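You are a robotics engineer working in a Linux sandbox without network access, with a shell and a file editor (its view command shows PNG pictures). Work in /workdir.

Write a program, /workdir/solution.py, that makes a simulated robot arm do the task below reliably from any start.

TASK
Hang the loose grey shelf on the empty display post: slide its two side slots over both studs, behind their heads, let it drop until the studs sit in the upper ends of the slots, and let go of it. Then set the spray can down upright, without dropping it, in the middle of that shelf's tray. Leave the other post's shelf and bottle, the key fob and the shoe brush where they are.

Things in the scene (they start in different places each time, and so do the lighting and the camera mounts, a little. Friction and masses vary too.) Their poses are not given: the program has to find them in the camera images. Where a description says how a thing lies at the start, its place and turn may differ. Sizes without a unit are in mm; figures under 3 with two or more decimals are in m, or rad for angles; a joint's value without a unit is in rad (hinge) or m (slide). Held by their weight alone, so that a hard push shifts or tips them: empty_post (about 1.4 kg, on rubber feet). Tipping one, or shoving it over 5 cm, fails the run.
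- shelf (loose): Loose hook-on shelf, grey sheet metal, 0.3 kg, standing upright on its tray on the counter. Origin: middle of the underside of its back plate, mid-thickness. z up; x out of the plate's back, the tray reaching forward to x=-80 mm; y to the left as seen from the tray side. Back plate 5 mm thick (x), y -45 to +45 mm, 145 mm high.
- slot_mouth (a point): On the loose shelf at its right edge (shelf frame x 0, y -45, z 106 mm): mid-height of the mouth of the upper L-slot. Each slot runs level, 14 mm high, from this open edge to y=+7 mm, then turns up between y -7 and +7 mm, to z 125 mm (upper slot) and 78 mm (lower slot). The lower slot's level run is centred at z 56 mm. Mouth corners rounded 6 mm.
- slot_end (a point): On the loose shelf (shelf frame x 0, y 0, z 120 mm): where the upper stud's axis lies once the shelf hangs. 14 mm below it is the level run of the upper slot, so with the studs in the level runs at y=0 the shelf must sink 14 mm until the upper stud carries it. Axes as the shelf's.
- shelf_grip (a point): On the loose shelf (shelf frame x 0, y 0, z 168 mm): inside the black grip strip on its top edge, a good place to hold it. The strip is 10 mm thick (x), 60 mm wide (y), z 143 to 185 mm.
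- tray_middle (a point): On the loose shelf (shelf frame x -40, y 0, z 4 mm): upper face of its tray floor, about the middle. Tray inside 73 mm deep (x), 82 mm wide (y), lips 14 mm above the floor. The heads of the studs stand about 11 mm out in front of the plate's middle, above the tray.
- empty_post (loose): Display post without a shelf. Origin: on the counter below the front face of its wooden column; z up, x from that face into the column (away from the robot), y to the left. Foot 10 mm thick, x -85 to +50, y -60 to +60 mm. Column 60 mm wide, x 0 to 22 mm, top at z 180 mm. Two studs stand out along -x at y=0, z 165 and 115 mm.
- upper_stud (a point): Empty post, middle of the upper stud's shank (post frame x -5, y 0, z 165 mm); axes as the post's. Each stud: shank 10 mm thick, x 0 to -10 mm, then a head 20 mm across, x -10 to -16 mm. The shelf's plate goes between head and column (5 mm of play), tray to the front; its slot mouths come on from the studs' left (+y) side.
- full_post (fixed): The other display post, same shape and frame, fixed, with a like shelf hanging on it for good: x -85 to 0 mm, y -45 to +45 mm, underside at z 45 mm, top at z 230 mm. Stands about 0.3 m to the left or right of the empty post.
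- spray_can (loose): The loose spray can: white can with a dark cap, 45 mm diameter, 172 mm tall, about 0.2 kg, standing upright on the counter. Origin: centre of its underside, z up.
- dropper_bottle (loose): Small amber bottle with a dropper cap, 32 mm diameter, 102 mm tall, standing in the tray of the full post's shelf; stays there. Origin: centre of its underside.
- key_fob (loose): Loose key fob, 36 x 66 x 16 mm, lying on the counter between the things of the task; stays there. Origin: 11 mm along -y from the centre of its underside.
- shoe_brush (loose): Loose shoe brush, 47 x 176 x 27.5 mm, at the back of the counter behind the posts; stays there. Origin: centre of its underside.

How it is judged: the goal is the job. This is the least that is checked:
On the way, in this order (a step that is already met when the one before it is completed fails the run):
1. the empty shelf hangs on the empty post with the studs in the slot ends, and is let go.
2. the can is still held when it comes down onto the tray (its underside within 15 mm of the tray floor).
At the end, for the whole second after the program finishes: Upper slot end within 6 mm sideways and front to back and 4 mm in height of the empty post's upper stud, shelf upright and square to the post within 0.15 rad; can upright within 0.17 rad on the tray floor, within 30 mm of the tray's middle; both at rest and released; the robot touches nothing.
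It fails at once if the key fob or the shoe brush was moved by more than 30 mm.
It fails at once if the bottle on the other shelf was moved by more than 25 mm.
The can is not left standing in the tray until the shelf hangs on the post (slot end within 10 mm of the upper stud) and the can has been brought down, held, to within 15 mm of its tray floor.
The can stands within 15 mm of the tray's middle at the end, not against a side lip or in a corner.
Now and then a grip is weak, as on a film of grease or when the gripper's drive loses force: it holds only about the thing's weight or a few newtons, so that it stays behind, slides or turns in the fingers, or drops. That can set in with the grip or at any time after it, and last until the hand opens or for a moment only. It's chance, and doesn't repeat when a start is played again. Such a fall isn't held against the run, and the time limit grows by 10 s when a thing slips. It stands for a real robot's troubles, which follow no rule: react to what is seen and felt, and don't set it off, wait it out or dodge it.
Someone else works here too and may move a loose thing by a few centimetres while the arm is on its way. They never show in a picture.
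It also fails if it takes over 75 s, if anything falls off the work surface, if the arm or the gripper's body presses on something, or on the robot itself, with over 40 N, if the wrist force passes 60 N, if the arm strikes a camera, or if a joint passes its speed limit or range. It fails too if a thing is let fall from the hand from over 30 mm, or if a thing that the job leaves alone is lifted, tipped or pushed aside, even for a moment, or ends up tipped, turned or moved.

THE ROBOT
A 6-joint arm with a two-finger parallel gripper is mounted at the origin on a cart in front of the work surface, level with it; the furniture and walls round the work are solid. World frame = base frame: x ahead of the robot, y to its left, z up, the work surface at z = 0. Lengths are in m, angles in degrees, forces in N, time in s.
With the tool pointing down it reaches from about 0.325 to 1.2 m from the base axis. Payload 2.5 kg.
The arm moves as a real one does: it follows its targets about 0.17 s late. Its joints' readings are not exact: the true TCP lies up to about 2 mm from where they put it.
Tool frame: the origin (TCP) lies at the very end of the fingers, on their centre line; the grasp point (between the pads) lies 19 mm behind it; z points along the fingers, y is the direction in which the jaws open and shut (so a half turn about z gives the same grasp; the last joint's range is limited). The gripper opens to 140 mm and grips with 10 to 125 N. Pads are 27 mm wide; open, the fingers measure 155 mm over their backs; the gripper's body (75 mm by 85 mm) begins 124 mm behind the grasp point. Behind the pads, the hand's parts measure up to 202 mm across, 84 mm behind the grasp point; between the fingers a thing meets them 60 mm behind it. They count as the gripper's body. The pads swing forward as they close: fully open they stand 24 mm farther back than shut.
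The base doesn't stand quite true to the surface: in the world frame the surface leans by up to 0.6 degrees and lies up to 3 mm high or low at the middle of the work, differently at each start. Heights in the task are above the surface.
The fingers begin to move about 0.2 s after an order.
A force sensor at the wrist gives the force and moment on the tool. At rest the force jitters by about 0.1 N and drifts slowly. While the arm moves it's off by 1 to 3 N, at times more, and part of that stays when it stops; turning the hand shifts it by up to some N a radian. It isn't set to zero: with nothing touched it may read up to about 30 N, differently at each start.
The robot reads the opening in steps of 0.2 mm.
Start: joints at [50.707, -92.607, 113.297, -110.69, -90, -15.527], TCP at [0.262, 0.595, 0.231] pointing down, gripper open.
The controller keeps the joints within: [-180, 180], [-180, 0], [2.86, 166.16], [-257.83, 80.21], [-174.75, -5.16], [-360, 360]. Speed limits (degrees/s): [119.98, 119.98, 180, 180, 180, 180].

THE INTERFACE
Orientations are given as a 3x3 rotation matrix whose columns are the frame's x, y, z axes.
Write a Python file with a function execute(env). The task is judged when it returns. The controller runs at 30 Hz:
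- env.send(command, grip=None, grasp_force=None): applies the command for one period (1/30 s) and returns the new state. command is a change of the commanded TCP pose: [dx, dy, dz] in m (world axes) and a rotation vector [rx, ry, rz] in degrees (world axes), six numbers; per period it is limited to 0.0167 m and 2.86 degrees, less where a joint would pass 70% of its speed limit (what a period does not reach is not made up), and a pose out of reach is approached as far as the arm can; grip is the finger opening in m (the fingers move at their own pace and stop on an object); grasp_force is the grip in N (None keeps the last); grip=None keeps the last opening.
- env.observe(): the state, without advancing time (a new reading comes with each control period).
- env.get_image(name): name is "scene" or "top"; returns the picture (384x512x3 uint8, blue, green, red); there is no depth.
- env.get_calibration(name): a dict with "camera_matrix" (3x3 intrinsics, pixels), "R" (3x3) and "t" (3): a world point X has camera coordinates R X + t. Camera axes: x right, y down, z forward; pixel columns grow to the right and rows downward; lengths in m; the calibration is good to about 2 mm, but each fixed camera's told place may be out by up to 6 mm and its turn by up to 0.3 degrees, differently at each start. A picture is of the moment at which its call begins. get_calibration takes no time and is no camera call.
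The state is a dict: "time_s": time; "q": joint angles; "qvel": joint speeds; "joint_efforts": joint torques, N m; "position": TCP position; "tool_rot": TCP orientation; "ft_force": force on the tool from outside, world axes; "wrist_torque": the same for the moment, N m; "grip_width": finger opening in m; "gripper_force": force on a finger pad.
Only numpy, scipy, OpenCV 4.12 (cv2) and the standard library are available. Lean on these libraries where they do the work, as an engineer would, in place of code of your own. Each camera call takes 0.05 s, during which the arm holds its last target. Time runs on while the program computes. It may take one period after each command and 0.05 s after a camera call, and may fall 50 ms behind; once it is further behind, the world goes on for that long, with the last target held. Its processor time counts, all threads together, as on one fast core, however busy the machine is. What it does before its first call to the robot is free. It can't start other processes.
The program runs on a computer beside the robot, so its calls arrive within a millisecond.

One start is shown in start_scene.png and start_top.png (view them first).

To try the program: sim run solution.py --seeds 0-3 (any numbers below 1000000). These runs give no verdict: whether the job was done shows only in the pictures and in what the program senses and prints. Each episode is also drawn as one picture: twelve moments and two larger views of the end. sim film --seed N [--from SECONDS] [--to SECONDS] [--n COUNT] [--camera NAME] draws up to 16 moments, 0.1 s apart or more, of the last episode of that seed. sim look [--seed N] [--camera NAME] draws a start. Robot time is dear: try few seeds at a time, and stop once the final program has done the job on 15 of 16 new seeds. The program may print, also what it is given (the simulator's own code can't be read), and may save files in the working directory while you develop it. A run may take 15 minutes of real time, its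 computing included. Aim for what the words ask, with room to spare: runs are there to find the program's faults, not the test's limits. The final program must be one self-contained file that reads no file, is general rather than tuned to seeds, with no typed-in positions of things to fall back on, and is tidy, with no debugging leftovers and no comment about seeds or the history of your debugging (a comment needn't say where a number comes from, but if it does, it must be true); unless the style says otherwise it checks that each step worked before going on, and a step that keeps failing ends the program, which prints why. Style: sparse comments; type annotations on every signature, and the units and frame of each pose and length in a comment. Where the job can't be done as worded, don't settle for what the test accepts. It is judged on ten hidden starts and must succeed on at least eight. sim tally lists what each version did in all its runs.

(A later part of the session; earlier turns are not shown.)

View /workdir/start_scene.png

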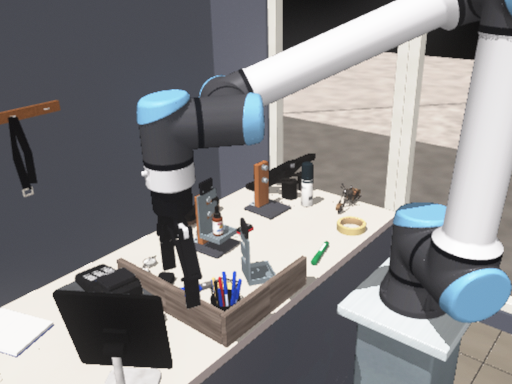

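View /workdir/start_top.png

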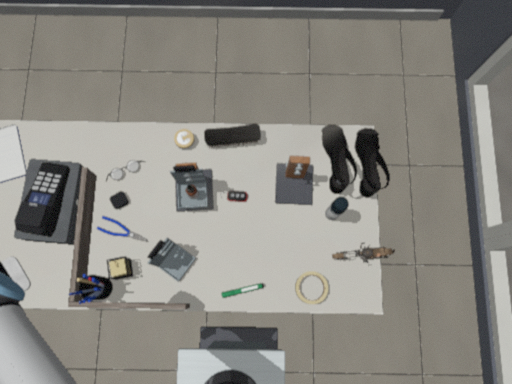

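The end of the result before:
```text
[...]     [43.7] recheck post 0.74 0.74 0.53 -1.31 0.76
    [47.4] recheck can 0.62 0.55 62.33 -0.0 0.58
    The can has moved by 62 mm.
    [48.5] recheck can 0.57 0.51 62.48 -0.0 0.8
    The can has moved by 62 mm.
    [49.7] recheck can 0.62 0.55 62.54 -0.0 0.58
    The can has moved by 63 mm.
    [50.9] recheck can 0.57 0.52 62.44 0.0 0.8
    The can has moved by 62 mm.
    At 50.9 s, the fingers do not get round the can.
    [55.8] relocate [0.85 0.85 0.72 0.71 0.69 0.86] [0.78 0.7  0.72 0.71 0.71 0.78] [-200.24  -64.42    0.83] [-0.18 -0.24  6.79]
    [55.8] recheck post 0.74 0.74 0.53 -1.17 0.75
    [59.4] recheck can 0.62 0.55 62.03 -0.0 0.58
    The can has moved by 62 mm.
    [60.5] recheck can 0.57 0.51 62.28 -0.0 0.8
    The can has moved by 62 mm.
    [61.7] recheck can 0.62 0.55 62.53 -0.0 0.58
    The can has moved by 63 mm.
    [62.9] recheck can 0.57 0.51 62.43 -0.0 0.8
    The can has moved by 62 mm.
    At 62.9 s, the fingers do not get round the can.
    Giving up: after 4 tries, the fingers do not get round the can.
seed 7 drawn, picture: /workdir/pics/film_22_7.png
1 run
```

```bash
cd /workdir; cat > t3.py <<'E'
import pickle,sys
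exec(open('p1.py').read()+open('p2.py').read())
def cam(c):
    f=np.eye(4); f[:3,:3]=c['R']; f[:3,3]=c['t']; return Camera(c['camera_matrix'],f)
rows=[]
for s,t in ((7,0),(7,23),(4,24),(5,23),(6,22.6),(3,21.8)):
    L=pickle.load(open(f'data/r{s}.pkl','rb'))
    im=[i for n,st,i in L['im'] if n=='scene' and st['time_s']>=t][0]
    P=Picture('scene',im,cam(L['cal']['scene'])); M=P.maps()
    c=lambda a:cv2.resize(a[135:240,265:340],None,fx=4,fy=4,interpolation=cv2.INTER_NEAREST)
    g=lambda a:cv2.cvtColor((a*255).astype(np.uint8),cv2.COLOR_GRAY2BGR)
    rows.append(np.vstack([c(im),c(g(M[CAP])),c(g(M[WHITE])),c(g(M[7]))]))
cv2.imwrite('pics/z.png',np.hstack(rows))
E
python3 t3.py
```

View /workdir/pics/z.png

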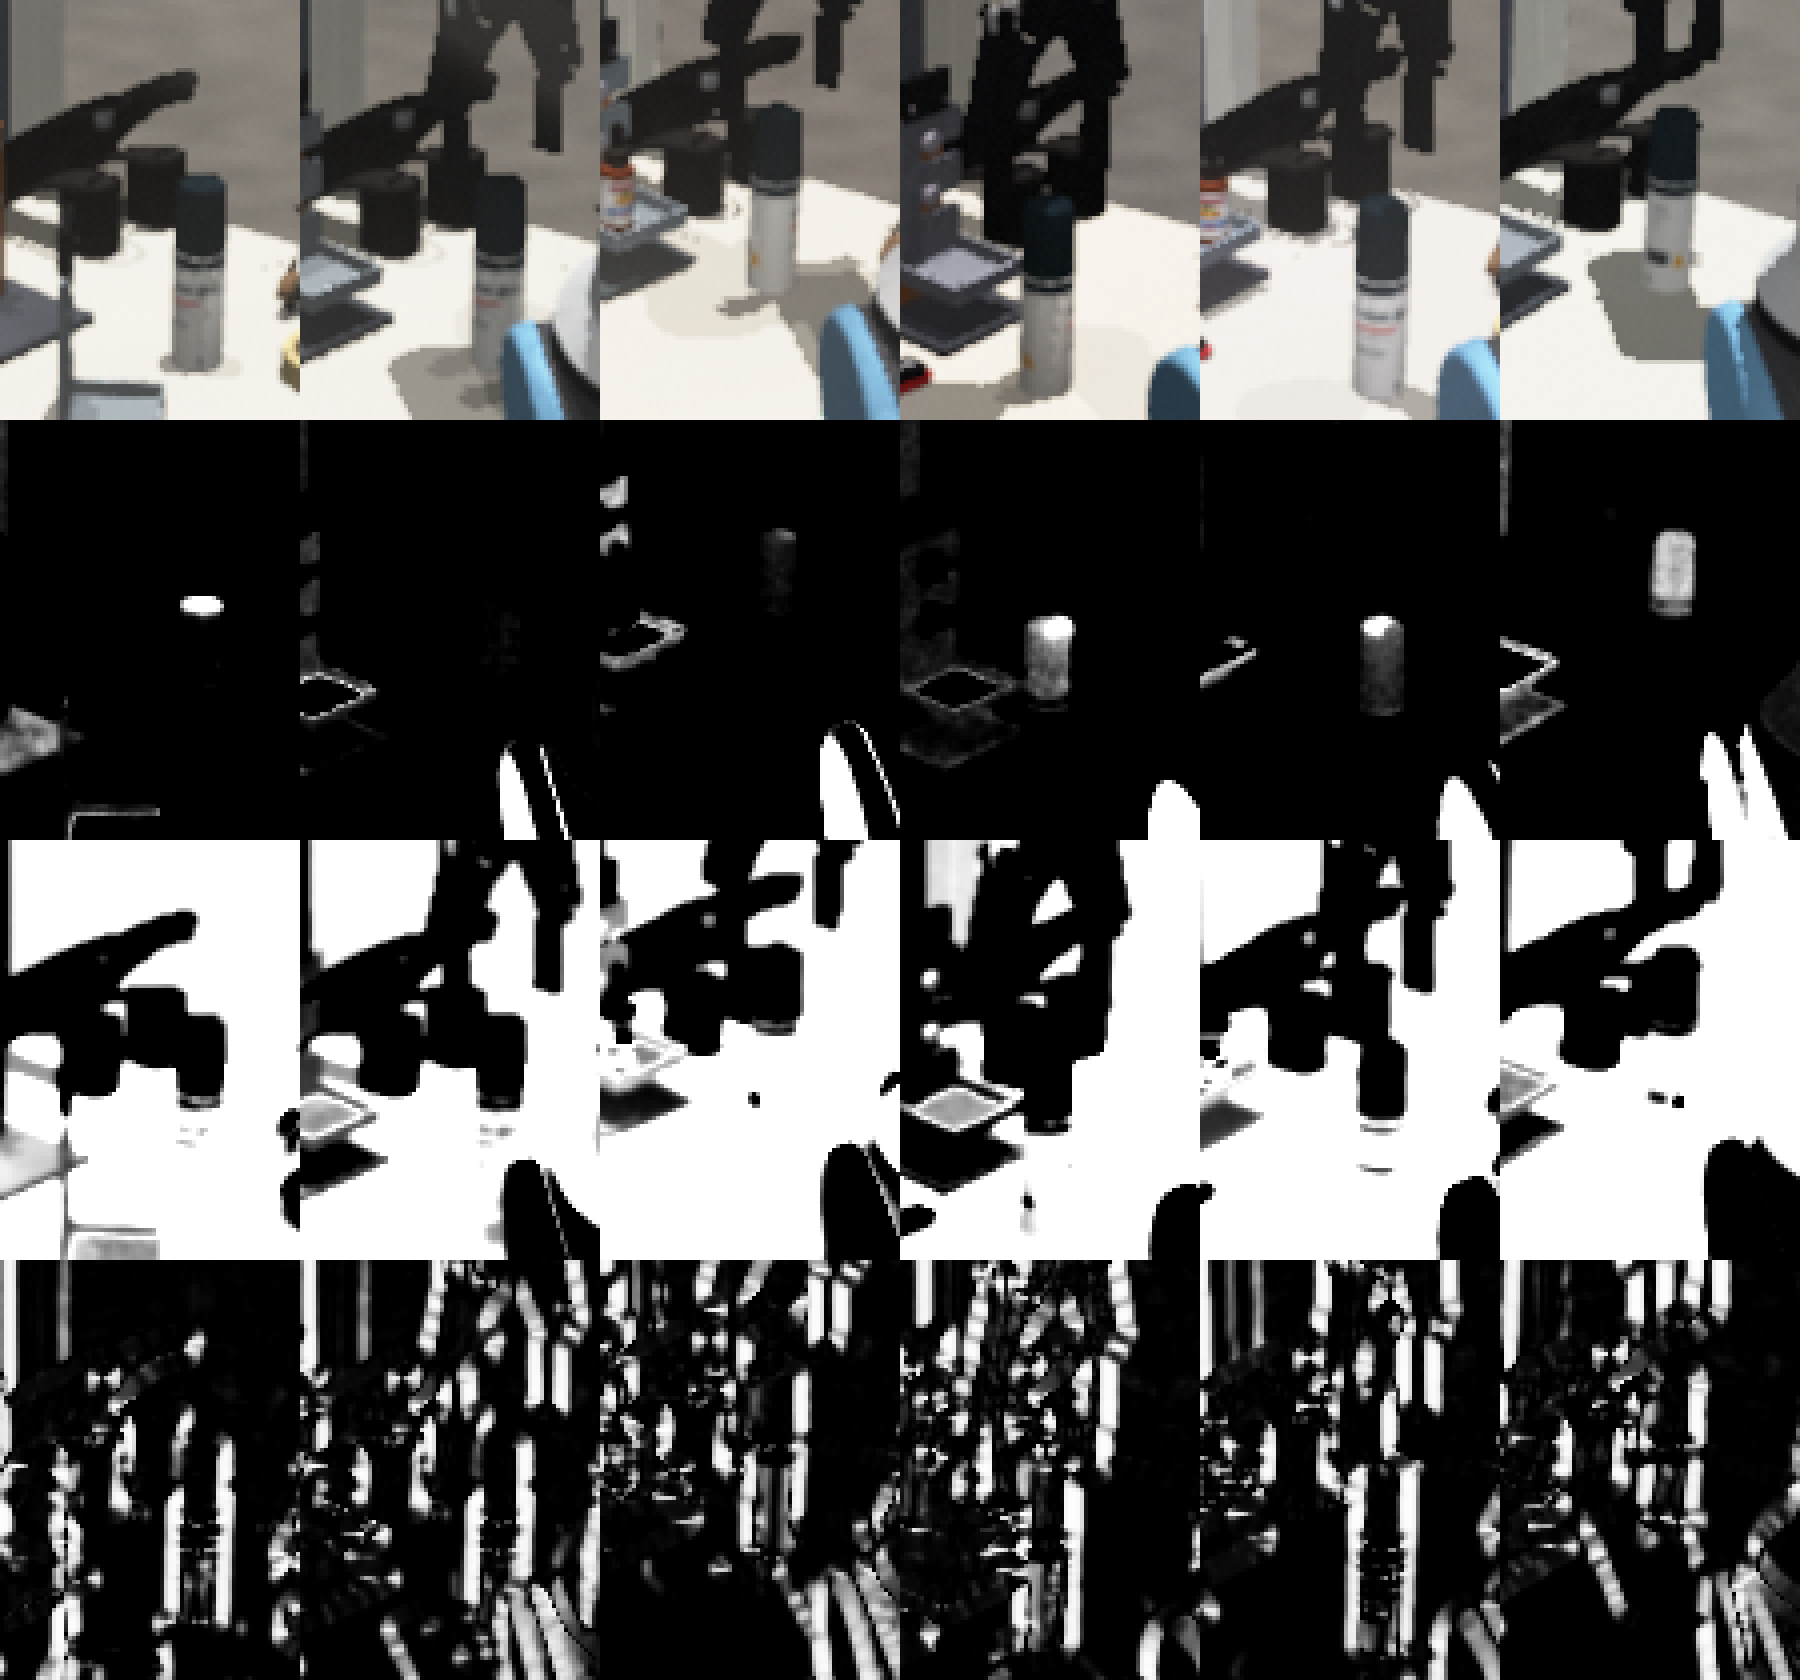

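```bash
cd /workdir; cat > off.py <<'E'
import pickle,sys
exec(open('p1.py').read()+open('p2.py').read()+open('p3.py').read())
VERB=[False]
def dbg(*a):
    np.set_printoptions(precision=2, suppress=True, linewidth=200)
    if VERB[0]: print(*[round(float(x), 2) if isinstance(x, (float, np.floating)) else x for x in a])
class Env:
    def __init__(s,L): s.L=L; s.i=0
    def observe(s): return s.L['im'][0][1]
    def get_calibration(s,n): return s.L['cal'][n]
    def get_image(s,n): s.i+=1; return s.L['im'][s.i-1][2]
def load(seed):
    L=pickle.load(open(f'data/r{seed}.pkl','rb')); J=Job(Env(L)); J.survey(); return L,J
E
cat > t4.py <<'E'
exec(open('off.py').read())
z=np.arange(90,128,2)
print('  ',z)
for s in range(8):
    L,J=load(s); c=J.world.camera('scene'); T=J.at('can'); eye=inv(c.frame)[:3,3]; d=(eye-T[:3,3])*(1,1,0); d/=np.linalg.norm(d)
    g=Picture('scene',L['im'][1][2],c).colour.mean(2)
    px=c.project(T[:3,3]+d*.0225+np.outer(z/1000,(0,0,1)))
    print(s,(ndimage.map_coordinates(g,px.T[::-1],order=1)*100).round().astype(int))
E
OMP_NUM_THREADS=1 python3 t4.py
```

```text
   [ 90  92  94  96  98 100 102 104 106 108 110 112 114 116 118 120 122 124
 126]
0 [94 94 89 84 67 51 36 33 50 58 58 44 26 25 24 24 24 24 24]
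1 [81 81 77 70 56 41 23 25 41 45 46 30 13 13 12 12 12 13 13]
2 [104 104 100  96  71  47  35  34  64  81  81  58  23  17  17  17  17  17  17]
3 [61 61 54 47 34 20 21 23 36 49 47 43 25 11 11 11 11 11 11]
4 [76 75 73 63 52 36 25 29 33 37 37 32 26 21 18 18 18 19 19]
5 [57 58 53 48 37 26 15 17 30 34 36 24 13  9  7  7  7  7  7]
6 [85 85 82 73 60 41 30 26 35 47 48 45 31 21 21 21 21 21 22]
7 [56 56 53 49 40 31 24 26 37 41 41 29 16 16 16 16 16 15 15]
```

```bash
cd /workdir; cat > ed.py <<'E'
def edit(f,*pairs):
    s=open(f).read()
    for a,b in zip(pairs[::2],pairs[1::2]):
        assert s.count(a)==1,(s.count(a),a); s=s.replace(a,b)
    open(f,'w').write(s)
E
python3 - <<'E'
from ed import edit
edit('p1.py',"CAN = [rod(CAP, 21.5, (110, 166)), rod(CAP, 17, (166, 172)), rod(WHITE, 22.5, (0, 110))]",
'''CAN = [
    rod(WHITE, 22.5, (0, 99)),
    rod(CAP, 22.4, (99, 106)),
    rod(WHITE, 22, (106, 113)),
    rod(CAP, 21.5, (113, 166)),
    rod(CAP, 17, (166, 172)),
]
SHOULDER = [rod(BLACK, 92, (0, 265), (0, 181), axis=1)]  # the arm's, in the base frame turned by the first joint''',
"            not_warm = ramp(blue, -0.04, 0.0)\n",
'''            not_warm = ramp(blue, -0.04, 0.0)
            # The cap shows its colour only on top, where the light falls on it.
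            teal = ramp(grey, 0.58, 0.45) * ramp(blue, 0.015, 0.05) * ramp(g - r, 0.0, 0.025)
            cap = teal if self.name == "top" else ramp(grey, 0.45, 0.28) * ramp(blue, -0.025, 0.005)
''',
"                ramp(grey, 0.58, 0.45) * ramp(blue, 0.015, 0.05) * ramp(g - r, 0.0, 0.025),\n","                cap,\n",
"ramp(grey, 0.25, 0.45) * ramp(abs(blue), 0.12, 0.06)","ramp(grey, 0.25, 0.45) * ramp(abs(blue), 0.12, 0.06)")
edit('p2.py',"        weights = np.r_[np.full(len(border), 0.55 / len(border)), 0.45 * share / share.sum()].astype(np.float32)\n",
"        rarity = np.bincount(direction)[direction] ** -0.3\n        weights = np.r_[0.55 * rarity / rarity.sum(), 0.45 * share / share.sum()].astype(np.float32)\n")
edit('p3.py',"            eye = inv(camera.frame)[:2, 3]\n","            silhouette(camera.facing(flat_pose(0, 0, np.radians(self.arm.state[\"q\"][0]))), SHOULDER, hidden)\n            eye = inv(camera.frame)[:2, 3]\n")
E
cat > t5.py <<'E'
exec(open('off.py').read())
import io,contextlib
tiles=[]
for s in range(8):
    L,J=load(s); print('seed',s, [round(x.support,2) for x in J.world.sightings])
    keep=J.things['can']; ns=len(J.world.sightings); sh=J.things.pop('shelf'); res=[]
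    for n,st,im in L['im'][1:]:
        if n!='scene': continue
        if 0.038<st['grip_width']<0.046 and st['gripper_force']>5: break
        if st['position'][1]>-0.05 and st['time_s']>1: continue
        J.arm.state=st; P=Picture('scene',im,J.world.camera('scene'))
        VERB[0]=True; b=io.StringIO()
        with contextlib.redirect_stdout(b):
            try: J.recheck(P,'can')
            except Setback as e: print(e)
        VERB[0]=False; J.things['can']=keep; del J.world.sightings[ns:]
        v=J.view(P,'can'); T=J.at('can'); d=np.array([.55,-.83,0])
        alt=max(v.match(CAN,pose(d*k)@T,0)[0] for k in (-.06,-.04,-.025,-.015,.015,.025,.04,.06))
        res.append(f"{st['time_s']:.0f}s "+b.getvalue().replace('recheck can','').replace('\n',' ')+f' alt {alt:.2f}')
    for r in res[:1]+res[1:][-4:]: print('   ',r)
    o=im.copy(); o[v.hidden>0]=o[v.hidden>0]//2+np.array([0,0,100],np.uint8); tiles.append(cv2.resize(o[80:300,200:420],None,fx=2,fy=2))
cv2.imwrite('pics/z.png',np.vstack([np.hstack(tiles[:4]),np.hstack(tiles[4:])]))
E
OMP_NUM_THREADS=1 python3 t5.py
```

View /workdir/pics/z.png

```text
seed 0 [0.93, 0.88, 0.8, 0.87, 0.34, 0.46, 0.17, 0.44]
    0s  0.83 0.8 1.9 -0.0 0.88  alt 0.73
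    21s  0.81 0.79 3.2 -0.0 0.78  alt 0.72
    22s  0.82 0.81 2.88 -0.0 0.86  alt 0.76
seed 1 [0.9, 0.8, 0.89, 0.88, 0.91, 0.92, 0.82]
    0s  0.77 0.79 2.14 0.0 0.8  alt 0.74
    13s  0.77 0.79 2.18 0.0 0.81  alt 0.74
    21s  0.76 0.78 2.11 0.0 0.8  alt 0.74
    23s  0.76 0.77 1.99 0.0 0.83  alt 0.74
    24s  0.76 0.77 0.76 0.0 0.74  alt 0.75
seed 2 [0.85, 0.78, 0.89, 0.91, 0.6, 0.68, 0.86, 0.91]
    0s  0.8 0.8 2.23 -0.0 0.89  alt 0.70
    24s  0.77 0.79 2.97 -0.0 0.93  alt 0.70
    26s  0.77 0.81 3.37 -0.0 0.97  alt 0.76
seed 3 [0.99, 0.86, 0.94, 0.86, 0.92, 0.86, 0.84]
    0s  0.82 0.84 1.98 0.0 0.82  alt 0.77
    12s  0.83 0.84 1.98 0.0 0.82  alt 0.77
    20s  0.77 0.78 2.6 0.0 0.8  alt 0.74
    22s  0.76 0.77 2.36 0.0 0.75  alt 0.73
    23s  0.76 0.77 2.07 0.0 0.77  alt 0.73
seed 4 [0.88, 0.82, 0.85, 0.89, 0.75, 0.92, 0.79]
    0s  0.78 0.79 0.85 0.0 0.8  alt 0.71
    24s  0.73 0.73 1.23 0.0 0.75  alt 0.71
    26s  0.73 0.74 1.78 0.0 0.73  alt 0.72
seed 5 [0.94, 0.85, 0.85, 0.87, 0.88, 0.83, 0.92]
    0s  0.81 0.81 1.8 -0.0 0.85  alt 0.77
    13s  0.78 0.8 1.59 -0.0 0.88  alt 0.75
    21s  0.78 0.79 1.43 -0.0 0.89  alt 0.75
    23s  0.79 0.8 2.1 -0.0 0.82  alt 0.76
    25s  0.82 0.82 2.39 -0.0 0.89  alt 0.79
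seed 6 [0.92, 0.74, 0.93, 0.77, 0.83, 0.89, 0.94]
    0s  0.84 0.83 1.12 0.0 0.94  alt 0.73
    23s  0.83 0.83 1.16 0.0 0.93  alt 0.74
    24s  0.85 0.85 1.35 0.0 0.97  alt 0.78
seed 7 [0.98, 0.86, 0.93, 0.91, 0.87, 0.85, 0.85, 0.86]
    0s  0.81 0.81 2.9 0.0 0.9  alt 0.74
    59s  0.74 0.74 3.76 0.0 0.88  alt 0.70
    61s  0.73 0.74 3.96 0.0 0.85  alt 0.68
    62s  0.74 0.74 3.71 0.0 0.87  alt 0.70
    63s  0.73 0.74 3.96 0.0 0.84  alt 0.68
```

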